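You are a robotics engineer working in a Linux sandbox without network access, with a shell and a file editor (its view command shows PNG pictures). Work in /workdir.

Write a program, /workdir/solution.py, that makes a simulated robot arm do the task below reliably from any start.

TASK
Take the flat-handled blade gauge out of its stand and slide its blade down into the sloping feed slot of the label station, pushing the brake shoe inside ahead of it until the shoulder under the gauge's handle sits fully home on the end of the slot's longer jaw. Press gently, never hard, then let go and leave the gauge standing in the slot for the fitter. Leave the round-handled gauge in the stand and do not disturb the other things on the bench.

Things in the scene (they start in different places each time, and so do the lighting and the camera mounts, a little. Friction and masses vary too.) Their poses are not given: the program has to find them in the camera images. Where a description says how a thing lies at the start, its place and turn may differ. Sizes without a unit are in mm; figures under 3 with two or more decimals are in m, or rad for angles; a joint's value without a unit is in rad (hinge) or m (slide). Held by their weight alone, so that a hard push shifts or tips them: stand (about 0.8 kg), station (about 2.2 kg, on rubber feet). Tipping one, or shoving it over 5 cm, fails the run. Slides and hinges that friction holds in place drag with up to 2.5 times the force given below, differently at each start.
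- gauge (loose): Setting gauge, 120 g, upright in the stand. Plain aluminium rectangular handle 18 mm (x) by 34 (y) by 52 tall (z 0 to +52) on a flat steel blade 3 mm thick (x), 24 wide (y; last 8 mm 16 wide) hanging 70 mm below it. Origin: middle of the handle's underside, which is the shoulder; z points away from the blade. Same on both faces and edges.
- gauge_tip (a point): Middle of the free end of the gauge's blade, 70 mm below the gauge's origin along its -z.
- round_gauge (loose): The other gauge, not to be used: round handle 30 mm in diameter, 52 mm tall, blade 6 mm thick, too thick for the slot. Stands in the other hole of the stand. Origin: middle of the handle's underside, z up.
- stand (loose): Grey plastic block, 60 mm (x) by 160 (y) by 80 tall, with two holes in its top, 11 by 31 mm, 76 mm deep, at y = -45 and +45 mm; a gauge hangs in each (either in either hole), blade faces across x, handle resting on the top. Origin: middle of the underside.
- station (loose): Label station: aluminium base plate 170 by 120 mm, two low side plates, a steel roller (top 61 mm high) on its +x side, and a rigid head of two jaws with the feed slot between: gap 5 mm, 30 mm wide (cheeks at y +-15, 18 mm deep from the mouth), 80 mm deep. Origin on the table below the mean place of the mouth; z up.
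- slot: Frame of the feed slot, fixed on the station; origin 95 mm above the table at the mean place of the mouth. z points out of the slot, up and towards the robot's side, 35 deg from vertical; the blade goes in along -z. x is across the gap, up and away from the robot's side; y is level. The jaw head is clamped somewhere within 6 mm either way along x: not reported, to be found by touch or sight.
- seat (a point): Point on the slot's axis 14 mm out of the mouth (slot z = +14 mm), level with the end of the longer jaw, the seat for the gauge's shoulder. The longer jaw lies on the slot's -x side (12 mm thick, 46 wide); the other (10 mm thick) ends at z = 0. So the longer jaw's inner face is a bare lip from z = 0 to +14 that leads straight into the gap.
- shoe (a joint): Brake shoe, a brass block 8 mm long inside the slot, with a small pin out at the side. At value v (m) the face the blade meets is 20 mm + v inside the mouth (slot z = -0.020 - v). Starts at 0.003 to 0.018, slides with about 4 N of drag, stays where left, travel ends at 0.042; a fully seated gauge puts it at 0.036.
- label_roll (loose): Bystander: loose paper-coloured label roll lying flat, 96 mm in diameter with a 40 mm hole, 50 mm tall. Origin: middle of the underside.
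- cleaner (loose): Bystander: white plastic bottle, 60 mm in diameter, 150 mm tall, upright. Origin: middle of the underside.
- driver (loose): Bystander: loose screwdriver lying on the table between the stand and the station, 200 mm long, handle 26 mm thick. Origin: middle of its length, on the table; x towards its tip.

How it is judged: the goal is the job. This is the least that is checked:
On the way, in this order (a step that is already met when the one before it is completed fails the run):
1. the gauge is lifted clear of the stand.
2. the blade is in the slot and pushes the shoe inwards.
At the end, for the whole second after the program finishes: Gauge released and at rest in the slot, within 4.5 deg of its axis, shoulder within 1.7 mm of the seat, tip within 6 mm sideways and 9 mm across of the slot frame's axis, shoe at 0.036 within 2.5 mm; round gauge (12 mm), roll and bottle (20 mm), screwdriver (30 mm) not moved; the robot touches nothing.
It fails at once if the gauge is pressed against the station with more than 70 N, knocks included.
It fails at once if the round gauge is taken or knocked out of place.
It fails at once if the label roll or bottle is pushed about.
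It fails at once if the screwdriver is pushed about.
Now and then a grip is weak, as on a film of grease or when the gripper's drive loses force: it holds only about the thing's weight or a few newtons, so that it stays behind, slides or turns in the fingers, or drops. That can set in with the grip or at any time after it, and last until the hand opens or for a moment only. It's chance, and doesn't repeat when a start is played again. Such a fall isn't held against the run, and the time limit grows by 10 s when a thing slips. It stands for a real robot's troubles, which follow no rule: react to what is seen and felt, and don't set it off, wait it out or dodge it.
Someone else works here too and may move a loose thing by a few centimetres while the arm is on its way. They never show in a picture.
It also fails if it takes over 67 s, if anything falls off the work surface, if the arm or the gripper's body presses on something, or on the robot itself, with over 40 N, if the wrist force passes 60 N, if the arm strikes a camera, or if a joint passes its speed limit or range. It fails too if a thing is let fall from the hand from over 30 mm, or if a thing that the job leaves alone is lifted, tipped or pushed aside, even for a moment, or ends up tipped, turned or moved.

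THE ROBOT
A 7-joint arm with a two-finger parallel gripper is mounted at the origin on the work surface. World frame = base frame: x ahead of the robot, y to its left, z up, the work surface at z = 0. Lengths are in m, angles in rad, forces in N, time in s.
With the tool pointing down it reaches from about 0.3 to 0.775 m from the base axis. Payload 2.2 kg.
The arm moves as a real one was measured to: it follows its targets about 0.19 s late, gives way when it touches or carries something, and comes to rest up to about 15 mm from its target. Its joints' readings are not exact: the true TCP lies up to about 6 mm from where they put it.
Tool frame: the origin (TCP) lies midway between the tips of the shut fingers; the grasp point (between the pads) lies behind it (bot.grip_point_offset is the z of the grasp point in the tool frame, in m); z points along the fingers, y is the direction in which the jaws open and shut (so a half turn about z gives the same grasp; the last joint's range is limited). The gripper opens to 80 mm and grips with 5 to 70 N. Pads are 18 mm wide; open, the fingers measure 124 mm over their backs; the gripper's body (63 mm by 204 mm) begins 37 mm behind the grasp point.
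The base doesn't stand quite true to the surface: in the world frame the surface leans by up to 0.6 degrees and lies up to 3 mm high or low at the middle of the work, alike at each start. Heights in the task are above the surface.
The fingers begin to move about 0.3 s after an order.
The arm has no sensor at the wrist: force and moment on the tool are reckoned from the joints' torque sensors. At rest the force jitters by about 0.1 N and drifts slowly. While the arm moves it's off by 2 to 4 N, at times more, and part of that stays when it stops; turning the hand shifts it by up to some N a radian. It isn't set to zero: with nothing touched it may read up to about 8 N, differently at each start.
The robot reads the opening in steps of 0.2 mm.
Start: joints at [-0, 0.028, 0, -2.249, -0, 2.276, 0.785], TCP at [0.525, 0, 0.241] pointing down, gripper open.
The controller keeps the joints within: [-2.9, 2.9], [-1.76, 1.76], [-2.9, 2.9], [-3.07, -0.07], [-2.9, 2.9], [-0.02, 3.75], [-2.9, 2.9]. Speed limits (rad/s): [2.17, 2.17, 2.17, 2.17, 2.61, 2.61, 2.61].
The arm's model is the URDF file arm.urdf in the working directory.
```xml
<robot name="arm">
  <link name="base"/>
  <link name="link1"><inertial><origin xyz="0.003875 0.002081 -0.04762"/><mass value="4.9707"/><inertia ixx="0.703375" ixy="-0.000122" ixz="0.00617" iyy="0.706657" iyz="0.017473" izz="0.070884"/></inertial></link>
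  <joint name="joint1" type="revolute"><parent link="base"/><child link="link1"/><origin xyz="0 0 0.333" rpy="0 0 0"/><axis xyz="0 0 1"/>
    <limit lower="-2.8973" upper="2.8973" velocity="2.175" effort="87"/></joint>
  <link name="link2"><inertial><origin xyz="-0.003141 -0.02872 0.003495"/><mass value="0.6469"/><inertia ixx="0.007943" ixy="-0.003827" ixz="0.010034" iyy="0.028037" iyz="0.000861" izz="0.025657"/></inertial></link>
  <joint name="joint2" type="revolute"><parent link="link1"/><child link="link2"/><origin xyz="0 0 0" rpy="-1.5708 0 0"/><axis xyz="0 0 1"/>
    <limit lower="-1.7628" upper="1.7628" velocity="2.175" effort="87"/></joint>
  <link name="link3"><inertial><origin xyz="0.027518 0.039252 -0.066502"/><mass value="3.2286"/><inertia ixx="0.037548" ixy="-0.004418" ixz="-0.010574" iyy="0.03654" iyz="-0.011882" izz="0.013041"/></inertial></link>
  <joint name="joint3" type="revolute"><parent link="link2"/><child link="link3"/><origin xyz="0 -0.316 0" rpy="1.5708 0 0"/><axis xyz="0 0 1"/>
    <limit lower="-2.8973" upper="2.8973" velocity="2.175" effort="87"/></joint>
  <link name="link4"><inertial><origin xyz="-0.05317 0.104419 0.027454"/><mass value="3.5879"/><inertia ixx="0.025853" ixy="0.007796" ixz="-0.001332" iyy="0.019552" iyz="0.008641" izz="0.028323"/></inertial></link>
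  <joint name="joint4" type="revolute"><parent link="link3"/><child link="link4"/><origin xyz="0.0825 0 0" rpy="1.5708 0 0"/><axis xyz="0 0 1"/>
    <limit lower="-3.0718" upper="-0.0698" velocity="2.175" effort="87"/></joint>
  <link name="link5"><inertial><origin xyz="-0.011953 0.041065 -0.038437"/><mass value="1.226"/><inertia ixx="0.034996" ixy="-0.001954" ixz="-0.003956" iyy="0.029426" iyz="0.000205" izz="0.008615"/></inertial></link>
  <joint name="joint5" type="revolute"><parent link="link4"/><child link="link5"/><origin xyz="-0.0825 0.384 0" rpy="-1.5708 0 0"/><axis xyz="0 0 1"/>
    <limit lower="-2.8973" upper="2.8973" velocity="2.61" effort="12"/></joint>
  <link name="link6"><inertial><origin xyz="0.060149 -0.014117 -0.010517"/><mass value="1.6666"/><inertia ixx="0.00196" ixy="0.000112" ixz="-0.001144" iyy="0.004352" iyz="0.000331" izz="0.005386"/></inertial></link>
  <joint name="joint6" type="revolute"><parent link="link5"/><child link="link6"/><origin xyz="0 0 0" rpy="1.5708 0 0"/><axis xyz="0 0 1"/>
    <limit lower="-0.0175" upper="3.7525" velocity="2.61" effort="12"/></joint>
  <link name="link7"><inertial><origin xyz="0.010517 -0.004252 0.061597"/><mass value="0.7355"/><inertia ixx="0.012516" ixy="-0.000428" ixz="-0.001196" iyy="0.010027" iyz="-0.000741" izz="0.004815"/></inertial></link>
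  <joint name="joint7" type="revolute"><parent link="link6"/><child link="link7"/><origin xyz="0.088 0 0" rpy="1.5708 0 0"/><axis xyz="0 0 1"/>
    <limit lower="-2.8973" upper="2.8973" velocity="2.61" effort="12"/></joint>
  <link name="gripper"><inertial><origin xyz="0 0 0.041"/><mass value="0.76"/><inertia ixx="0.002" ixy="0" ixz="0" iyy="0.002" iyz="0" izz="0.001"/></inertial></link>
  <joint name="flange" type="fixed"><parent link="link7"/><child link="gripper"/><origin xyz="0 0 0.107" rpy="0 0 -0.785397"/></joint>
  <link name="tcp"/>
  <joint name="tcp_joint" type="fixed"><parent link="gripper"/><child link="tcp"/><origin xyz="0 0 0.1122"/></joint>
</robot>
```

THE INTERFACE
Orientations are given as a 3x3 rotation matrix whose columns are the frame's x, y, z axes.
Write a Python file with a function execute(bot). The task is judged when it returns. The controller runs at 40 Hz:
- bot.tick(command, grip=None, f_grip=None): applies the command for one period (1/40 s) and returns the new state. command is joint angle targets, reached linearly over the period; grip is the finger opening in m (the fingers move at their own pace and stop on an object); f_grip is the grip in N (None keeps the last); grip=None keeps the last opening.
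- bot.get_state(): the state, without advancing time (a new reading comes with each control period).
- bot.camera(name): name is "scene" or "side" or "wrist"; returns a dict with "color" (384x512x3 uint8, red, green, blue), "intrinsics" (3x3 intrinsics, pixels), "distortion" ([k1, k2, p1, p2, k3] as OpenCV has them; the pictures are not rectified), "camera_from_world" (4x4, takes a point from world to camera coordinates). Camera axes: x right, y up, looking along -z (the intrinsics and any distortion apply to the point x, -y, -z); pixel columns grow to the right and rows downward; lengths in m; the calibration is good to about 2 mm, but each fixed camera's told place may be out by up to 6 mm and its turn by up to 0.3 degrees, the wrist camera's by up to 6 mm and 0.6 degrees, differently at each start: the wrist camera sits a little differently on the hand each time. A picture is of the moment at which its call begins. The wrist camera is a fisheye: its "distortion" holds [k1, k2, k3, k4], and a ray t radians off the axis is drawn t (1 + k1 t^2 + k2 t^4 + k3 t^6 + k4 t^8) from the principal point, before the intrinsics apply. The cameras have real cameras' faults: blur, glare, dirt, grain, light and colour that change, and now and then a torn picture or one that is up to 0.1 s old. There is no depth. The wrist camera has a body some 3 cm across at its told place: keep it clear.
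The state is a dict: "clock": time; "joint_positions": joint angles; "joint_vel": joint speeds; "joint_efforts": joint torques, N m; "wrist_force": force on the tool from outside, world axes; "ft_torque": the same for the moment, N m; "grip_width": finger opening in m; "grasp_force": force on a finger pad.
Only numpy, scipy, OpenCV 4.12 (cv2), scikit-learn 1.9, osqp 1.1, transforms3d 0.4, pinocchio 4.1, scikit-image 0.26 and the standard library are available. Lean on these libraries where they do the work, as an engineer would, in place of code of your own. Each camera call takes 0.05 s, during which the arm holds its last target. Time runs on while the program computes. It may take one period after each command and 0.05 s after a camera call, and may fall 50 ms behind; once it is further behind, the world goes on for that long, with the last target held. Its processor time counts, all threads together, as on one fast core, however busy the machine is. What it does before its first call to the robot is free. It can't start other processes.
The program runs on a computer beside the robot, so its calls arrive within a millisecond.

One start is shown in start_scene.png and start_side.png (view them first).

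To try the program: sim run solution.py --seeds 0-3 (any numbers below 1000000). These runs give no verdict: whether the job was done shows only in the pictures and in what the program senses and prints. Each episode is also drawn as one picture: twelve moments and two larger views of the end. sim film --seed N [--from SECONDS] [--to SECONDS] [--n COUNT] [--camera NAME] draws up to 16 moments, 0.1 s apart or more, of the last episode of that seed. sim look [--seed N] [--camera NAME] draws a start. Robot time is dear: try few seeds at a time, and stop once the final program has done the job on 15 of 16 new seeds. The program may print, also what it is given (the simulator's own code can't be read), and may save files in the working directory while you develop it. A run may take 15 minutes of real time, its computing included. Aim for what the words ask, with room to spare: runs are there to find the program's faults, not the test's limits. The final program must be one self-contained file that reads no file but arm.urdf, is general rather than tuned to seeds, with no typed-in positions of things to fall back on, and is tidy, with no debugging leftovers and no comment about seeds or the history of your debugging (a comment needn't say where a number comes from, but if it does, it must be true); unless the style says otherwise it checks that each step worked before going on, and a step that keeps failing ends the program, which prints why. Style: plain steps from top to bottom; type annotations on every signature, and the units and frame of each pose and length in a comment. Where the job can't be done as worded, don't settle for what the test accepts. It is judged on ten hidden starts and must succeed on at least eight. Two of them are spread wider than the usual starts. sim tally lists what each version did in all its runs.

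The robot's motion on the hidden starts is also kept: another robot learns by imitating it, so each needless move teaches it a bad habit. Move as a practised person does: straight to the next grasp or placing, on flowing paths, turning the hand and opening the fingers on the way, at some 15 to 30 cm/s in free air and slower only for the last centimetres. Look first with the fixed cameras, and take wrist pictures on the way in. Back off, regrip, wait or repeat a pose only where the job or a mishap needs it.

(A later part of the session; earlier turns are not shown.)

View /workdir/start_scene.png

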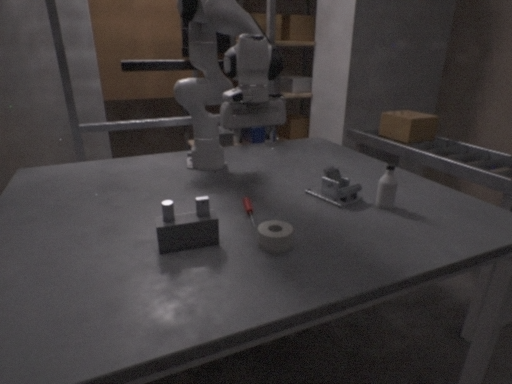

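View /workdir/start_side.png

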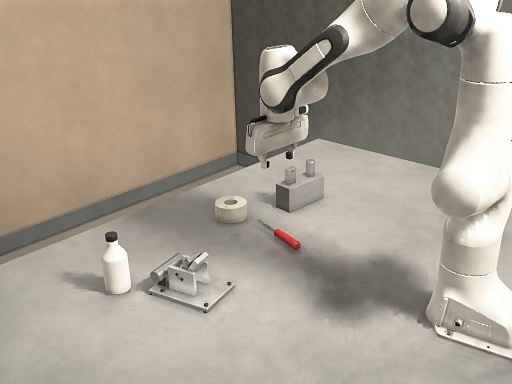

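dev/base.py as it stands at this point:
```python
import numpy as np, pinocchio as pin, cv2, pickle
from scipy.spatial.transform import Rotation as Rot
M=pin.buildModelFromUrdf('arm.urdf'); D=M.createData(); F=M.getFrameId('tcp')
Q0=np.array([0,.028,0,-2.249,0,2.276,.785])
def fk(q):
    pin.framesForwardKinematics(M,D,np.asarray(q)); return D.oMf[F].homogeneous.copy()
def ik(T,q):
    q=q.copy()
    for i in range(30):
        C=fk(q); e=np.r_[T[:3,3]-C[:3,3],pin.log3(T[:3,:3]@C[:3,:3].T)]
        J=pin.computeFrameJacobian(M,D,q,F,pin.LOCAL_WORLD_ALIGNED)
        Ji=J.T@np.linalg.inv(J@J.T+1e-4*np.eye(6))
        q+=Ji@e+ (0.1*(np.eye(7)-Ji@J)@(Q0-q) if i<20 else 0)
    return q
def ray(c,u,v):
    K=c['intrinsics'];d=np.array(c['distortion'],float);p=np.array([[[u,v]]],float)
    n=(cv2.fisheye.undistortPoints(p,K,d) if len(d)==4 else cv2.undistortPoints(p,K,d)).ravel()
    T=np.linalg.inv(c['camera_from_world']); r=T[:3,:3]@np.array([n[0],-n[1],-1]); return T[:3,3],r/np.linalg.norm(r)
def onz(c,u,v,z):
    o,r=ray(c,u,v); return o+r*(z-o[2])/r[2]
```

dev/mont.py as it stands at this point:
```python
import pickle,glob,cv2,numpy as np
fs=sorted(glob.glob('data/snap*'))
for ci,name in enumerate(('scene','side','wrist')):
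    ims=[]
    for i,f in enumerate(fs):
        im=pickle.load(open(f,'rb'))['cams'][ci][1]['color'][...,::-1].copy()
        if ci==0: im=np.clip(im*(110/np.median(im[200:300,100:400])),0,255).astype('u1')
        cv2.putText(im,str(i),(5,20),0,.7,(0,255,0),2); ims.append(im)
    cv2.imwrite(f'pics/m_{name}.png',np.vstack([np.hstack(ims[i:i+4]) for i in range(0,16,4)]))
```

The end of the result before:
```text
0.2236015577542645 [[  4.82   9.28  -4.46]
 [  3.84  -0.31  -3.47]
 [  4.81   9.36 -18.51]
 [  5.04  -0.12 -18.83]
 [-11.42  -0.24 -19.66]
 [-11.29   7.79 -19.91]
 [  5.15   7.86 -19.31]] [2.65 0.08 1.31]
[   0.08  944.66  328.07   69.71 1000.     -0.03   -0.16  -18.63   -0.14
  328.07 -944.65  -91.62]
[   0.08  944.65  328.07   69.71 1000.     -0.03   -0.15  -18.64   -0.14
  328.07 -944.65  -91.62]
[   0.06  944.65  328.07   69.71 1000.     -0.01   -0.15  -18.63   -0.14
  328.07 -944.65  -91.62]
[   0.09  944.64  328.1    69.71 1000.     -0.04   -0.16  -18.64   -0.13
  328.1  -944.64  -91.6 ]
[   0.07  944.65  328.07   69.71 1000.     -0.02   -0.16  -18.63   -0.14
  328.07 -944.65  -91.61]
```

```bash
cd /workdir; cat > dev/p1_vision.py <<'E'
"""Take the flat-handled blade gauge from its stand and seat it in the label station's feed slot.

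Lengths are in m, angles in rad, forces in N and times in s, unless a comment says mm or px.
A pose is a 4x4 matrix that takes points from a thing's own frame (as the task defines it) to the
world frame, or to the frame that its comment names.
"""
from __future__ import annotations

from collections import deque
from dataclasses import dataclass, field
from functools import lru_cache
from itertools import product
from typing import Any, Callable, Sequence

import cv2
import numpy as np
import pinocchio as pin
from scipy.ndimage import maximum_filter
from scipy.spatial import ConvexHull
from scipy.spatial.transform import Rotation

Array = np.ndarray
MM = 0.001
DEG = np.pi / 180


class StepFailed(Exception):
    """A step of the job keeps failing; the message says why."""


def pose(x: float = 0, y: float = 0, z: float = 0, yaw: float = 0, pitch: float = 0, roll: float = 0) -> Array:
    """The pose at (x, y, z) in m, turned about z, then the new y, then the new x, in rad."""
    matrix = np.eye(4)
    matrix[:3, :3] = pin.rpy.rpyToMatrix(float(roll), float(pitch), float(yaw))
    matrix[:3, 3] = x, y, z
    return matrix


def apply(frame: Array, points: Array) -> Array:
    """Points (m) of a frame, in the frame that its pose is given in."""
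    return points @ frame[:3, :3].T + frame[:3, 3]


def yaw_of(frame: Array) -> float:
    """The heading (rad) of a frame whose y axis is about level."""
    return float(np.arctan2(-frame[0, 1], frame[1, 1]))


inv = np.linalg.inv

# ---------------------------------------------------------------- shapes of the things

SLOT = pose(z=0.095, pitch=-35 * DEG)  # slot frame in the station frame, jaw head at its mean place
SEAT_Z = 0.014                         # m, slot frame: end of the longer jaw
BLADE = 0.070                          # m, from the gauge's shoulder to its tip
HANDLE_WIDTH = 0.034                   # m, along the gauge's y
STAND_TOP, HOLE_Y = 0.080, 0.045       # m, stand frame


def box(x: tuple[float, float], y: tuple[float, float], z: tuple[float, float]) -> Array:
    """Corners (m) of a box, from its limits in mm."""
    return np.array(list(product(x, y, z))) * MM


def cylinder(axis: int, centre: tuple[float, float, float], radius: float, length: float) -> Array:
    """Corners (m) of a prism that stands for a cylinder along axis 0, 1 or 2, from sizes in mm."""
    turn = np.arange(12) * np.pi / 6
    corners = [(end * length / 2, radius * np.cos(a), radius * np.sin(a)) for end in (-1, 1) for a in turn]
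    return (np.roll(corners, axis, axis=1) + centre) * MM


class Shape:
    """Convex solids with sample points along their edges; all in m, in the thing's own frame."""

    def __init__(self, solids: Sequence[Array], spacing: float, head: Sequence[Array] = ()) -> None:
        """The solids in head may lie shifted along the slot's x axis."""
        samples, planes = [], []
        for index, corners in enumerate([*solids, *head]):
            hull = ConvexHull(corners)
            planes.append(np.unique(hull.equations.round(7), axis=0))
            for face, corner in product(range(len(hull.simplices)), range(3)):
                other = hull.neighbors[face, corner]
                normals = hull.equations[[face, other], :3]
                if other < face or normals[0] @ normals[1] > 0.999:
                    continue
                start, end = corners[np.delete(hull.simplices[face], corner)]
                length = np.linalg.norm(end - start)
                count = max(1, round(length / spacing))
                for share in (np.arange(count) + 0.5) / count:
                    samples.append(np.r_[start + share * (end - start), (end - start) / length, normals.ravel(),
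                                         index >= len(solids), min(1.0, length / spacing)])
        table = np.array(samples)
        self.points, self.tangents, self.normals_a, self.normals_b = np.split(table[:, :12], 4, axis=1)
        self.on_head, self.weights = table[:, 12], table[:, 13]
        self.rounded = np.sum(self.normals_a * self.normals_b, axis=1) > 0.8
        self.planes = np.vstack(planes)
        self.first_planes = np.cumsum([0] + [len(p) for p in planes[:-1]])

    def hides(self, points: Array, eye: Array) -> Array:
        """Which points lie behind or inside a solid, seen from the eye (both m, own frame)."""
        here = self.planes[:, :3] @ points.T + self.planes[:, 3:] + 0.1 * MM
        slope = (self.planes[:, :3] @ eye + self.planes[:, 3])[:, None] - here + 1e-12
        crossing = -here / slope
        enter = np.maximum.reduceat(np.where(slope < 0, crossing, 0), self.first_planes).clip(min=0)
        leave = np.minimum.reduceat(np.where(slope > 0, crossing, 1), self.first_planes).clip(max=1)
        return np.any(enter < leave, axis=0)

    def visible(self, eye: Array) -> Array:
        """Indices of the samples that show as edges from the eye (m, own frame)."""
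        rays = eye - self.points
        front_a, front_b = np.sum(rays * self.normals_a, axis=1) > 0, np.sum(rays * self.normals_b, axis=1) > 0
        facing = np.flatnonzero(np.where(self.rounded, front_a != front_b, front_a | front_b))
        return facing[~self.hides(self.points[facing], eye)]


def station_shape(spacing: float, bolts: bool) -> Shape:
    """Plate, side plates, roller and jaw head; the bolt heads show only from near."""
    body = [box((-65.5, 104.5), (-60, 60), (2, 9.7)), cylinder(1, (88.3, 0, 45), 16, 99),
            box((-12.4, 62), (24, 32.5), (9.7, 72.5)), box((-12.4, 62), (-32.5, -24), (9.7, 72.5))]
    head = [box((-14.5, -2.5), (-23, 23), (-80, 14)), box((2.5, 12.5), (-23, 23), (-80, 0))]
    if bolts:
        body += [cylinder(2, (x, y, 11.5), 4.4, 3.6) for x in (-55.7, 69.7) for y in (-49.7, 49.7)]
        head += [cylinder(0, (13.6, y, -12), 3.4, 2.2) for y in (-16.5, 16.5)]
        head += [box((-2.5, 2.5), y, (-18, 0)) for y in ((-23, -15), (15, 23))]
    return Shape(body, spacing, [apply(SLOT, solid) for solid in head])


HANDLE = box((-9, 9), (-17, 17), (0, 52))
HANDLE_SPOTS = [cylinder(0, (x, 0, 42), 3, 0.4) for x in (-9, 9)]
BLADE_SOLIDS = [box((-1.5, 1.5), (-12, 12), (-62, 0)), box((-1.5, 1.5), (-8, 8), (-70, -62))]


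def stand_shape(spacing: float, side: int) -> Shape:
    """The stand with the flat handle over its +y hole (side 1), its -y hole (-1) or gone from +y (0)."""
    solids = [box((-30, 30), (-80, 80), (0, 80)), cylinder(2, (0, -45 * (side or 1), 106), 15.2, 52)]
    if side:
        solids.append(HANDLE + (0, side * HOLE_Y, STAND_TOP))
    return Shape(solids, spacing)


@lru_cache
def pads_shape(opening_mm: int) -> Shape:
    """The dark finger pads in the tool frame; each pad's face towards the camera shows a little wider."""
    half = opening_mm / 2
    pad = [box((-8.2, 8.2), (half, half + 7.9), (-16.6, -0.8)), box((7.9, 8.3), (half, half + 9.3), (-16.6, -0.8))]
    return Shape(pad + [solid * (1, -1, 1) for solid in pad], 2.5 * MM)


@lru_cache
def hand_shape(opening_mm: int) -> Shape:
    """A little more than the fingers and the gripper's body, in the tool frame."""
    half = opening_mm / 2
    finger = [box((-9.5, 9.5), (half + 0.3, half + 15), (-19, 1)),
              np.vstack([box((-9.5, 9.5), (half + 7, half + 16), (-18, -17)),
                         box((-12, 12), (half + 7, half + 28), (-48, -36))])]
    return Shape([box((-32, 26), (-102, 102), (-110, -44)), *finger, *(s * (1, -1, 1) for s in finger)], 1.0)


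STATION_FAR, STATION_NEAR = station_shape(14 * MM, False), station_shape(6 * MM, True)
STANDS_FAR = {side: stand_shape(11 * MM, side) for side in (-1, 1)}
STANDS_NEAR = {side: stand_shape(6 * MM, side) for side in (-1, 1)}
GAUGE = Shape([HANDLE, *HANDLE_SPOTS, *BLADE_SOLIDS], 3 * MM)

# ---------------------------------------------------------------- finding shapes in pictures


@lru_cache
def rectifier(intrinsics: tuple[float, ...], distortion: tuple[float, ...]) -> tuple[Array, Array, Array, Array]:
    """Pinhole intrinsics (px), the two maps that rectify to them, and the mask of pixels that hold picture."""
    old, fisheye = np.reshape(intrinsics, (3, 3)), len(distortion) == 4
    size = (680, 500) if fisheye else (512, 384)
    new = np.array([[old[0, 0], 0, size[0] / 2], [0, old[0, 0], size[1] / 2], [0, 0, 1]])
    make_maps = cv2.fisheye.initUndistortRectifyMap if fisheye else cv2.initUndistortRectifyMap
    columns, rows = make_maps(old, np.array(distortion), np.eye(3), new, size, cv2.CV_32FC1)
    valid = (columns > 4) & (columns < 507) & (rows > 4) & (rows < 379)
    valid[[0, -1]] = valid[:, [0, -1]] = False
    return new, columns, rows, valid


class View:
    """The gradients of one rectified picture, in units of its noise, with the camera that took it."""

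    def __init__(self, picture: dict[str, Any], camera_from_world: Array) -> None:
        intrinsics, columns, rows, self.valid = rectifier(tuple(np.ravel(picture["intrinsics"])),
                                                          tuple(np.ravel(picture["distortion"])))
        grey = cv2.cvtColor(picture["color"].astype(np.float32), cv2.COLOR_RGB2GRAY)
        grey = cv2.remap(cv2.GaussianBlur(np.sqrt(grey + 10), (0, 0), 0.7), columns, rows, cv2.INTER_LINEAR,
                         borderMode=cv2.BORDER_REPLICATE)
        gradient = cv2.merge([cv2.Sobel(grey, cv2.CV_32F, 1, 0), cv2.Sobel(grey, cv2.CV_32F, 0, 1)])
        noise = np.median(np.abs(gradient[100:-60:4, 100:-100:4]))
        self.gradient = gradient / np.float32(max(noise, 0.06))
        self.projection = intrinsics @ np.diag([1, -1, -1]) @ camera_from_world[:3]  # world (m) to px
        self.eye = inv(camera_from_world)[:3, 3]                                     # m, world
        self.blockers: list[tuple[Shape, Array]] = []                                # shapes and their poses

    def pixels(self, points: Array) -> Array:
        """Where points (m, world) are drawn, in px."""
        drawn = points @ self.projection[:, :3].T + self.projection[:, 3]
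        return drawn[..., :2] / drawn[..., 2:].clip(min=0.01)

    def edges(self, shape: Shape, frame: Array, head_shift: float = 0.0) -> tuple[Array, Array, Array]:
        """A shape's samples in sight: their indices, places (m, world) and unit normals in the picture."""
        index = shape.visible(apply(inv(frame), self.eye))
        points = apply(frame, shape.points[index] + np.outer(shape.on_head[index] * head_shift, SLOT[:3, 0]))
        pixels = self.pixels(points)
        along = self.pixels(points + MM * shape.tangents[index] @ frame[:3, :3].T) - pixels
        normals = along[:, ::-1] * (1, -1) / (np.linalg.norm(along, axis=1, keepdims=True) + 1e-9)
        columns, rows = pixels.clip(0, np.array(self.valid.shape[::-1]) - 1).astype(int).T
        keep = self.valid[rows, columns]
        for blocker, blocker_frame in self.blockers:
            keep &= ~blocker.hides(apply(inv(blocker_frame), points), apply(inv(blocker_frame), self.eye))
        return index[keep], points[keep], normals[keep]

    def edge_strengths(self, pixels: Array, normals: Array, offsets: Array) -> Array:
        """For each sample and offset (px) along its normal: 0 where there is no edge, up to 1 at a clear one."""
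        along = normals[:, ::-1] * (1, -1)
        spots = (pixels[:, None, None] + offsets[:, None, None] * normals[:, None, None]
                 + np.array([-2.0, 0.0, 2.0])[:, None] * along[:, None, None]).astype(np.float32)
        gradient = cv2.remap(self.gradient, spots.reshape(len(pixels), -1, 2), None, cv2.INTER_LINEAR)
        gradient = gradient.reshape(spots.shape).sum(axis=2) / 3
        across = np.abs(np.einsum("nok,nk->no", gradient, normals))
        askew = np.abs(np.einsum("nok,nk->no", gradient, along))
        peak = across >= maximum_filter(across, size=(1, 7))
        peak[:, [0, -1]] = False
        return peak * across ** 2 / (across ** 2 + 25 + 6 * askew ** 2)

    def direction_maps(self, blur: float) -> Array:
        """For 8 directions of an edge's normal, how much the picture around each pixel (blur in px) agrees."""
        x, y = cv2.split(self.gradient)
        scale = self.valid / (x * x + y * y + 40)
        cosine, sine = (cv2.GaussianBlur(part * scale, (0, 0), blur) for part in (x * x - y * y, 2 * x * y))
        return np.array([cv2.addWeighted(cosine, np.cos(a), sine, np.sin(a), 0) for a in np.arange(8) * np.pi / 4])


@dataclass
class Fit:
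    """Where a shape is, and how well the picture bears it out."""
    frame: Array             # pose, world
    score: float = 0.0       # share of the shape's edges in sight that were found
    head_shift: float = 0.0  # m along the slot's x, station only


def fit(shape: Shape, view: View, guess: Fit, spread: Sequence[float], reaches: Sequence[float] = (9, 4)) -> Fit:
    """Pull a shape's edges onto the picture's, looking as far as each of reaches (px) in turn.

    spread says how far the guess may be out: x, y, z (mm), turns about x, y, z (deg), all in the
    shape's frame, and the jaw head's shift (mm).
    """
    scale = np.array(spread) * (MM, MM, MM, DEG, DEG, DEG, MM)
    total, result = np.zeros(7), Fit(guess.frame, 0.0, guess.head_shift)
    for reach in reaches:
        index, points, normals = view.edges(shape, result.frame, result.head_shift)
        if len(index) < 15:
            return Fit(guess.frame, 0.0, guess.head_shift)
        pixels, axes, weights = view.pixels(points), result.frame[:3, :3], shape.weights[index]
        offsets = np.arange(-reach, reach + 0.1, 0.5)
        strengths = view.edge_strengths(pixels, normals, offsets)
        shifts = np.stack([np.sum((view.pixels(points + 1e-4 * a) - pixels) * normals, 1) / 1e-4 for a in axes.T], 1)
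        jacobian = scale * np.c_[shifts, np.cross(apply(inv(result.frame), points), shifts),
                                 shifts @ SLOT[:3, 0] * shape.on_head[index]]
        step = np.zeros(7)
        for width in np.geomspace(reach / 2, 0.8, 8):
            matches = strengths * np.exp(-0.5 * ((offsets - (jacobian @ step)[:, None]) / width) ** 2)
            found = matches.sum(axis=1)
            trust = weights * found / (found + 0.25) / (3 + width ** 2)
            wanted = matches @ offsets / (found + 1e-9)
            step = np.linalg.solve(jacobian.T @ (jacobian * trust[:, None]) + np.eye(7),
                                   jacobian.T @ (trust * wanted) - total)
        total += step
        change = step * scale
        result = Fit(result.frame @ pose(*change[:3], *change[5:2:-1]),
                     float(np.average(matches.max(axis=1), weights=weights)), result.head_shift + change[6])
    return result


def search(shape: Shape, views: Sequence[View], frames: Sequence[Array], xs: Array, ys: Array, blur: float,
           count: int) -> list[Array]:
    """The best few poses among the frames, each moved over a level grid (xs, ys in m, world axes)."""
    moves = np.array([(x, y, 0) for x in xs for y in ys])
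    total = np.zeros((len(frames), len(xs), len(ys)))
    for view in views:
        maps = view.direction_maps(blur)
        _, height, width = maps.shape
        drawn_moves = (view.projection[:, :3] @ moves.T).astype(np.float32)
        for layer, frame in zip(total, frames):
            index, points, normals = view.edges(shape, frame)
            direction = np.round(np.arctan2(normals[:, 1], normals[:, 0]) * 8 / np.pi).astype(np.int32) % 8
            drawn = (points @ view.projection[:, :3].T + view.projection[:, 3]).T.astype(np.float32)
            u, v, depth = drawn[:, :, None] + drawn_moves[:, None]
            cell = ((v / depth + 0.5).clip(0, height - 1).astype(np.int32) + height * direction[:, None]) * width
            cell += (u / depth + 0.5).clip(0, width - 1).astype(np.int32)
            weights = shape.weights[index].astype(np.float32)
            scores = (weights @ maps.take(cell) / np.sqrt(weights.sum() + 10)).reshape(layer.shape)
            layer += maximum_filter(scores, 3) + scores if len(views) > 1 else scores
    peaks = np.argwhere(total == maximum_filter(total, 3))
    best = peaks[np.argsort(-total[tuple(peaks.T)])[:count]]
    return [pose(xs[i], ys[j]) @ frames[k] for k, i, j in best]


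ON_TABLE = (12, 12, 0, 0, 0, 6, 0)  # spread of a guess from a search, seen from a fixed camera


def fit_from_afar(shape: Shape, views: Sequence[View], frame: Array) -> Fit:
    """The mean of the fits in the fixed cameras' views, which disagree by some mm."""
    fits = [fit(shape, view, Fit(frame), ON_TABLE, (5, 3)) for view in views]
    shares = np.array([f.score for f in fits]) ** 2 + 1e-6
    turns = [yaw_of(inv(frame) @ f.frame) for f in fits]
    mean = frame @ pose(yaw=np.average(turns, weights=shares))
    mean[:3, 3] = np.average([f.frame[:3, 3] for f in fits], axis=0, weights=shares)
    return Fit(mean, float(np.mean([f.score for f in fits])))


def search_bench(shape: Shape, views: Sequence[View]) -> list[Array]:
    """Likely poses of an upright thing on the part of the bench that the arm reaches ahead of itself."""
    frames = [pose(0.55, yaw=yaw) for yaw in np.arange(-72, 73, 12) * DEG]
    return search(shape, views, frames, np.arange(-0.23, 0.23, 0.01), np.arange(-0.45, 0.45, 0.01), 1.5, 6)


def survey(views: Sequence[View]) -> tuple[Fit, int, Fit]:
    """From the fixed cameras: the stand, the side of it that seems to hold the flat gauge, and the station."""
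    stands = [(fit_from_afar(STANDS_FAR[side], views, frame), side)
              for frame in search_bench(STANDS_FAR[1], views)[:4] for side in (-1, 1)]
    stand, side = max(stands, key=lambda pair: pair[0].score)
    stations = [fit_from_afar(STATION_FAR, views, frame) for frame in search_bench(STATION_FAR, views)]
    station = max(stations, key=lambda f: f.score * (np.linalg.norm((f.frame - stand.frame)[:2, 3]) > 0.1))
    return stand, side, station
E
cat > dev/draw.py <<'E'
import cv2,numpy as np
def overlay(S,pic,view,items,s=2,crop=None):
    K,c,r,_=S.rectifier(tuple(np.ravel(pic['intrinsics'])),tuple(np.ravel(pic['distortion'])))
    im=cv2.remap(pic['color'][...,::-1],c,r,cv2.INTER_LINEAR).astype(float);im=np.clip(im*130/np.median(pic['color'][150:300]),0,255).astype('u1')
    im=cv2.resize(im,None,fx=s,fy=s,interpolation=cv2.INTER_CUBIC)
    for k,(sh,f) in enumerate(items):
        i,p,n=view.edges(sh,f.frame,f.head_shift)
        for u in view.pixels(p):cv2.circle(im,tuple((((u+.5)*s-.5)*8).astype(int)),7,[(0,0,255),(0,255,0),(255,100,0)][k%3],-1,cv2.LINE_AA,3)
    if crop: x,y,w,h=crop;im=im[y*s:(y+h)*s,x*s:(x+w)*s].copy()
    return im
def grid(ims,n,fn):
    ims=ims+[ims[0]*0]*(-len(ims)%n);cv2.imwrite(fn,np.vstack([np.hstack(ims[i:i+n]) for i in range(0,len(ims),n)]))
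E
cat > dev/t1.py <<'E'
import sys;sys.path.insert(0,'dev')
import os;os.environ['OMP_NUM_THREADS']='1';os.environ['OPENBLAS_NUM_THREADS']='1'
import p1_vision as S,glob,time;from base import *;from draw import *
np.set_printoptions(precision=1,suppress=True,linewidth=160);cv2.setNumThreads(1)
ims=[];offs=[];im2=[]
for k,f in enumerate(sorted(glob.glob('data/snap*'))):
    d=pickle.load(open(f,'rb'));c=[x[1] for x in d['cams']]
    t=time.time();pics=[dict(c[i],color=(c[i]['color']/2+c[i+3]['color']/2).astype('u1')) for i in (0,1)]
    vs=[S.View(p,p['camera_from_world']) for p in pics];a,side,b=S.survey(vs);t=time.time()-t
    t2=time.time();v=S.View(c[2],c[2]['camera_from_world']);T=fk(d['state']['joint_positions']);p=S.fit(S.pads_shape(80),v,S.Fit(T),(4,4,4,.3,.3,.3,0),(18,8,3));t2=time.time()-t2
    o=(S.inv(T)@p.frame);offs.append(o[:3,3]*1e3)
    print(k,f'{t:.2f} stand',a.frame[:2,3]*1e3,f'{S.yaw_of(a.frame)/S.DEG:.0f} {a.score:.2f} {side} station',b.frame[:2,3]*1e3,f'{S.yaw_of(b.frame)/S.DEG:.0f} {b.score:.2f} pads {t2:.3f} {p.score:.2f}',offs[-1])
    ims.append(overlay(S,pics[1],vs[1],[(S.STANDS_FAR[side],a),(S.STATION_FAR,b)],2,(120,130,270,210)))
    im2.append(overlay(S,c[2],v,[(S.pads_shape(80),p)],2,(170,330,480,130)))
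print(np.mean(offs,0),np.std(offs,0));grid(ims,4,'pics/m.png');grid(im2,2,'pics/z.png')
E
python3 dev/t1.py
```

View /workdir/pics/m.png

View /workdir/pics/z.png

```text
0 0.47 stand [663.3 133.4] -4 0.58 -1 station [ 530.9 -319.5] 20 0.36 pads 0.034 0.28 [-1.8 -2.9 -3.6]
1 0.41 stand [ 451.2 -136.1] -14 0.59 -1 station [637.7 135.5] -22 0.29 pads 0.015 0.46 [-5.2  2.   0.3]
2 0.42 stand [619.2 129.3] -15 0.55 1 station [ 470.4 -209.2] -12 0.40 pads 0.016 0.39 [ 1.3  0.3 -4.6]
3 0.42 stand [647.4 192.5] -22 0.53 1 station [ 632.1 -133.2] -10 0.35 pads 0.017 0.24 [-5.4  2.1  1.9]
4 0.40 stand [ 472.7 -307.6] 14 0.47 -1 station [564.1 226.3] -14 0.45 pads 0.014 0.23 [ 0.9 -0.7 -4.7]
5 0.42 stand [ 504.4 -302.3] -5 0.51 -1 station [540.9 224.2] -18 0.40 pads 0.015 0.24 [-2.4 -1.4 -0.8]
6 0.41 stand [551.9 253.8] 9 0.57 1 station [ 653.7 -150.4] 14 0.35 pads 0.015 0.42 [-3.1  2.2 -2.3]
7 0.41 stand [566.4 -72.4] 10 0.54 1 station [525.2 211. ] -19 0.46 pads 0.016 0.18 [-2.7  1.7  2.8]
8 0.41 stand [572.8 126.9] -13 0.55 1 station [ 589.7 -291. ] 3 0.40 pads 0.015 0.40 [-0.2  1.  -3.3]
9 0.44 stand [ 549.6 -185.2] -17 0.60 -1 station [642.5 171.4] -17 0.37 pads 0.015 0.36 [-4.8  1.3 -0.7]
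10 0.44 stand [658.9 188.9] -19 0.52 1 station [ 569.9 -228.2] -9 0.34 pads 0.015 0.42 [3.1 2.1 1.7]
11 0.44 stand [ 657.7 -215.1] -12 0.61 -1 station [576.1 142.5] -16 0.34 pads 0.017 0.49 [0.6 0.7 3.5]
12 0.43 stand [ 582.3 -173.2] -5 0.53 1 station [448.6 349.6] 12 0.39 pads 0.017 0.38 [-2.  -1.7 -2.8]
13 0.42 stand [ 568.6 -247.9] -7 0.64 -1 station [472.4 272.4] -4 0.36 pads 0.015 0.14 [-2.4  1.5  0.9]
14 0.42 stand [478.3 108.7] 17 0.58 -1 station [ 475.9 -210.8] 8 0.29 pads 0.015 0.23 [-4.4  1.2  2. ]
15 0.42 stand [541.9 126.3] 13 0.47 1 station [ 461.  -230.3] -10 0.39 pads 0.015 0.38 [-0.1 -1.3 -2.7]
[-1.8  0.5 -0.8] [2.5 1.6 2.6]
```

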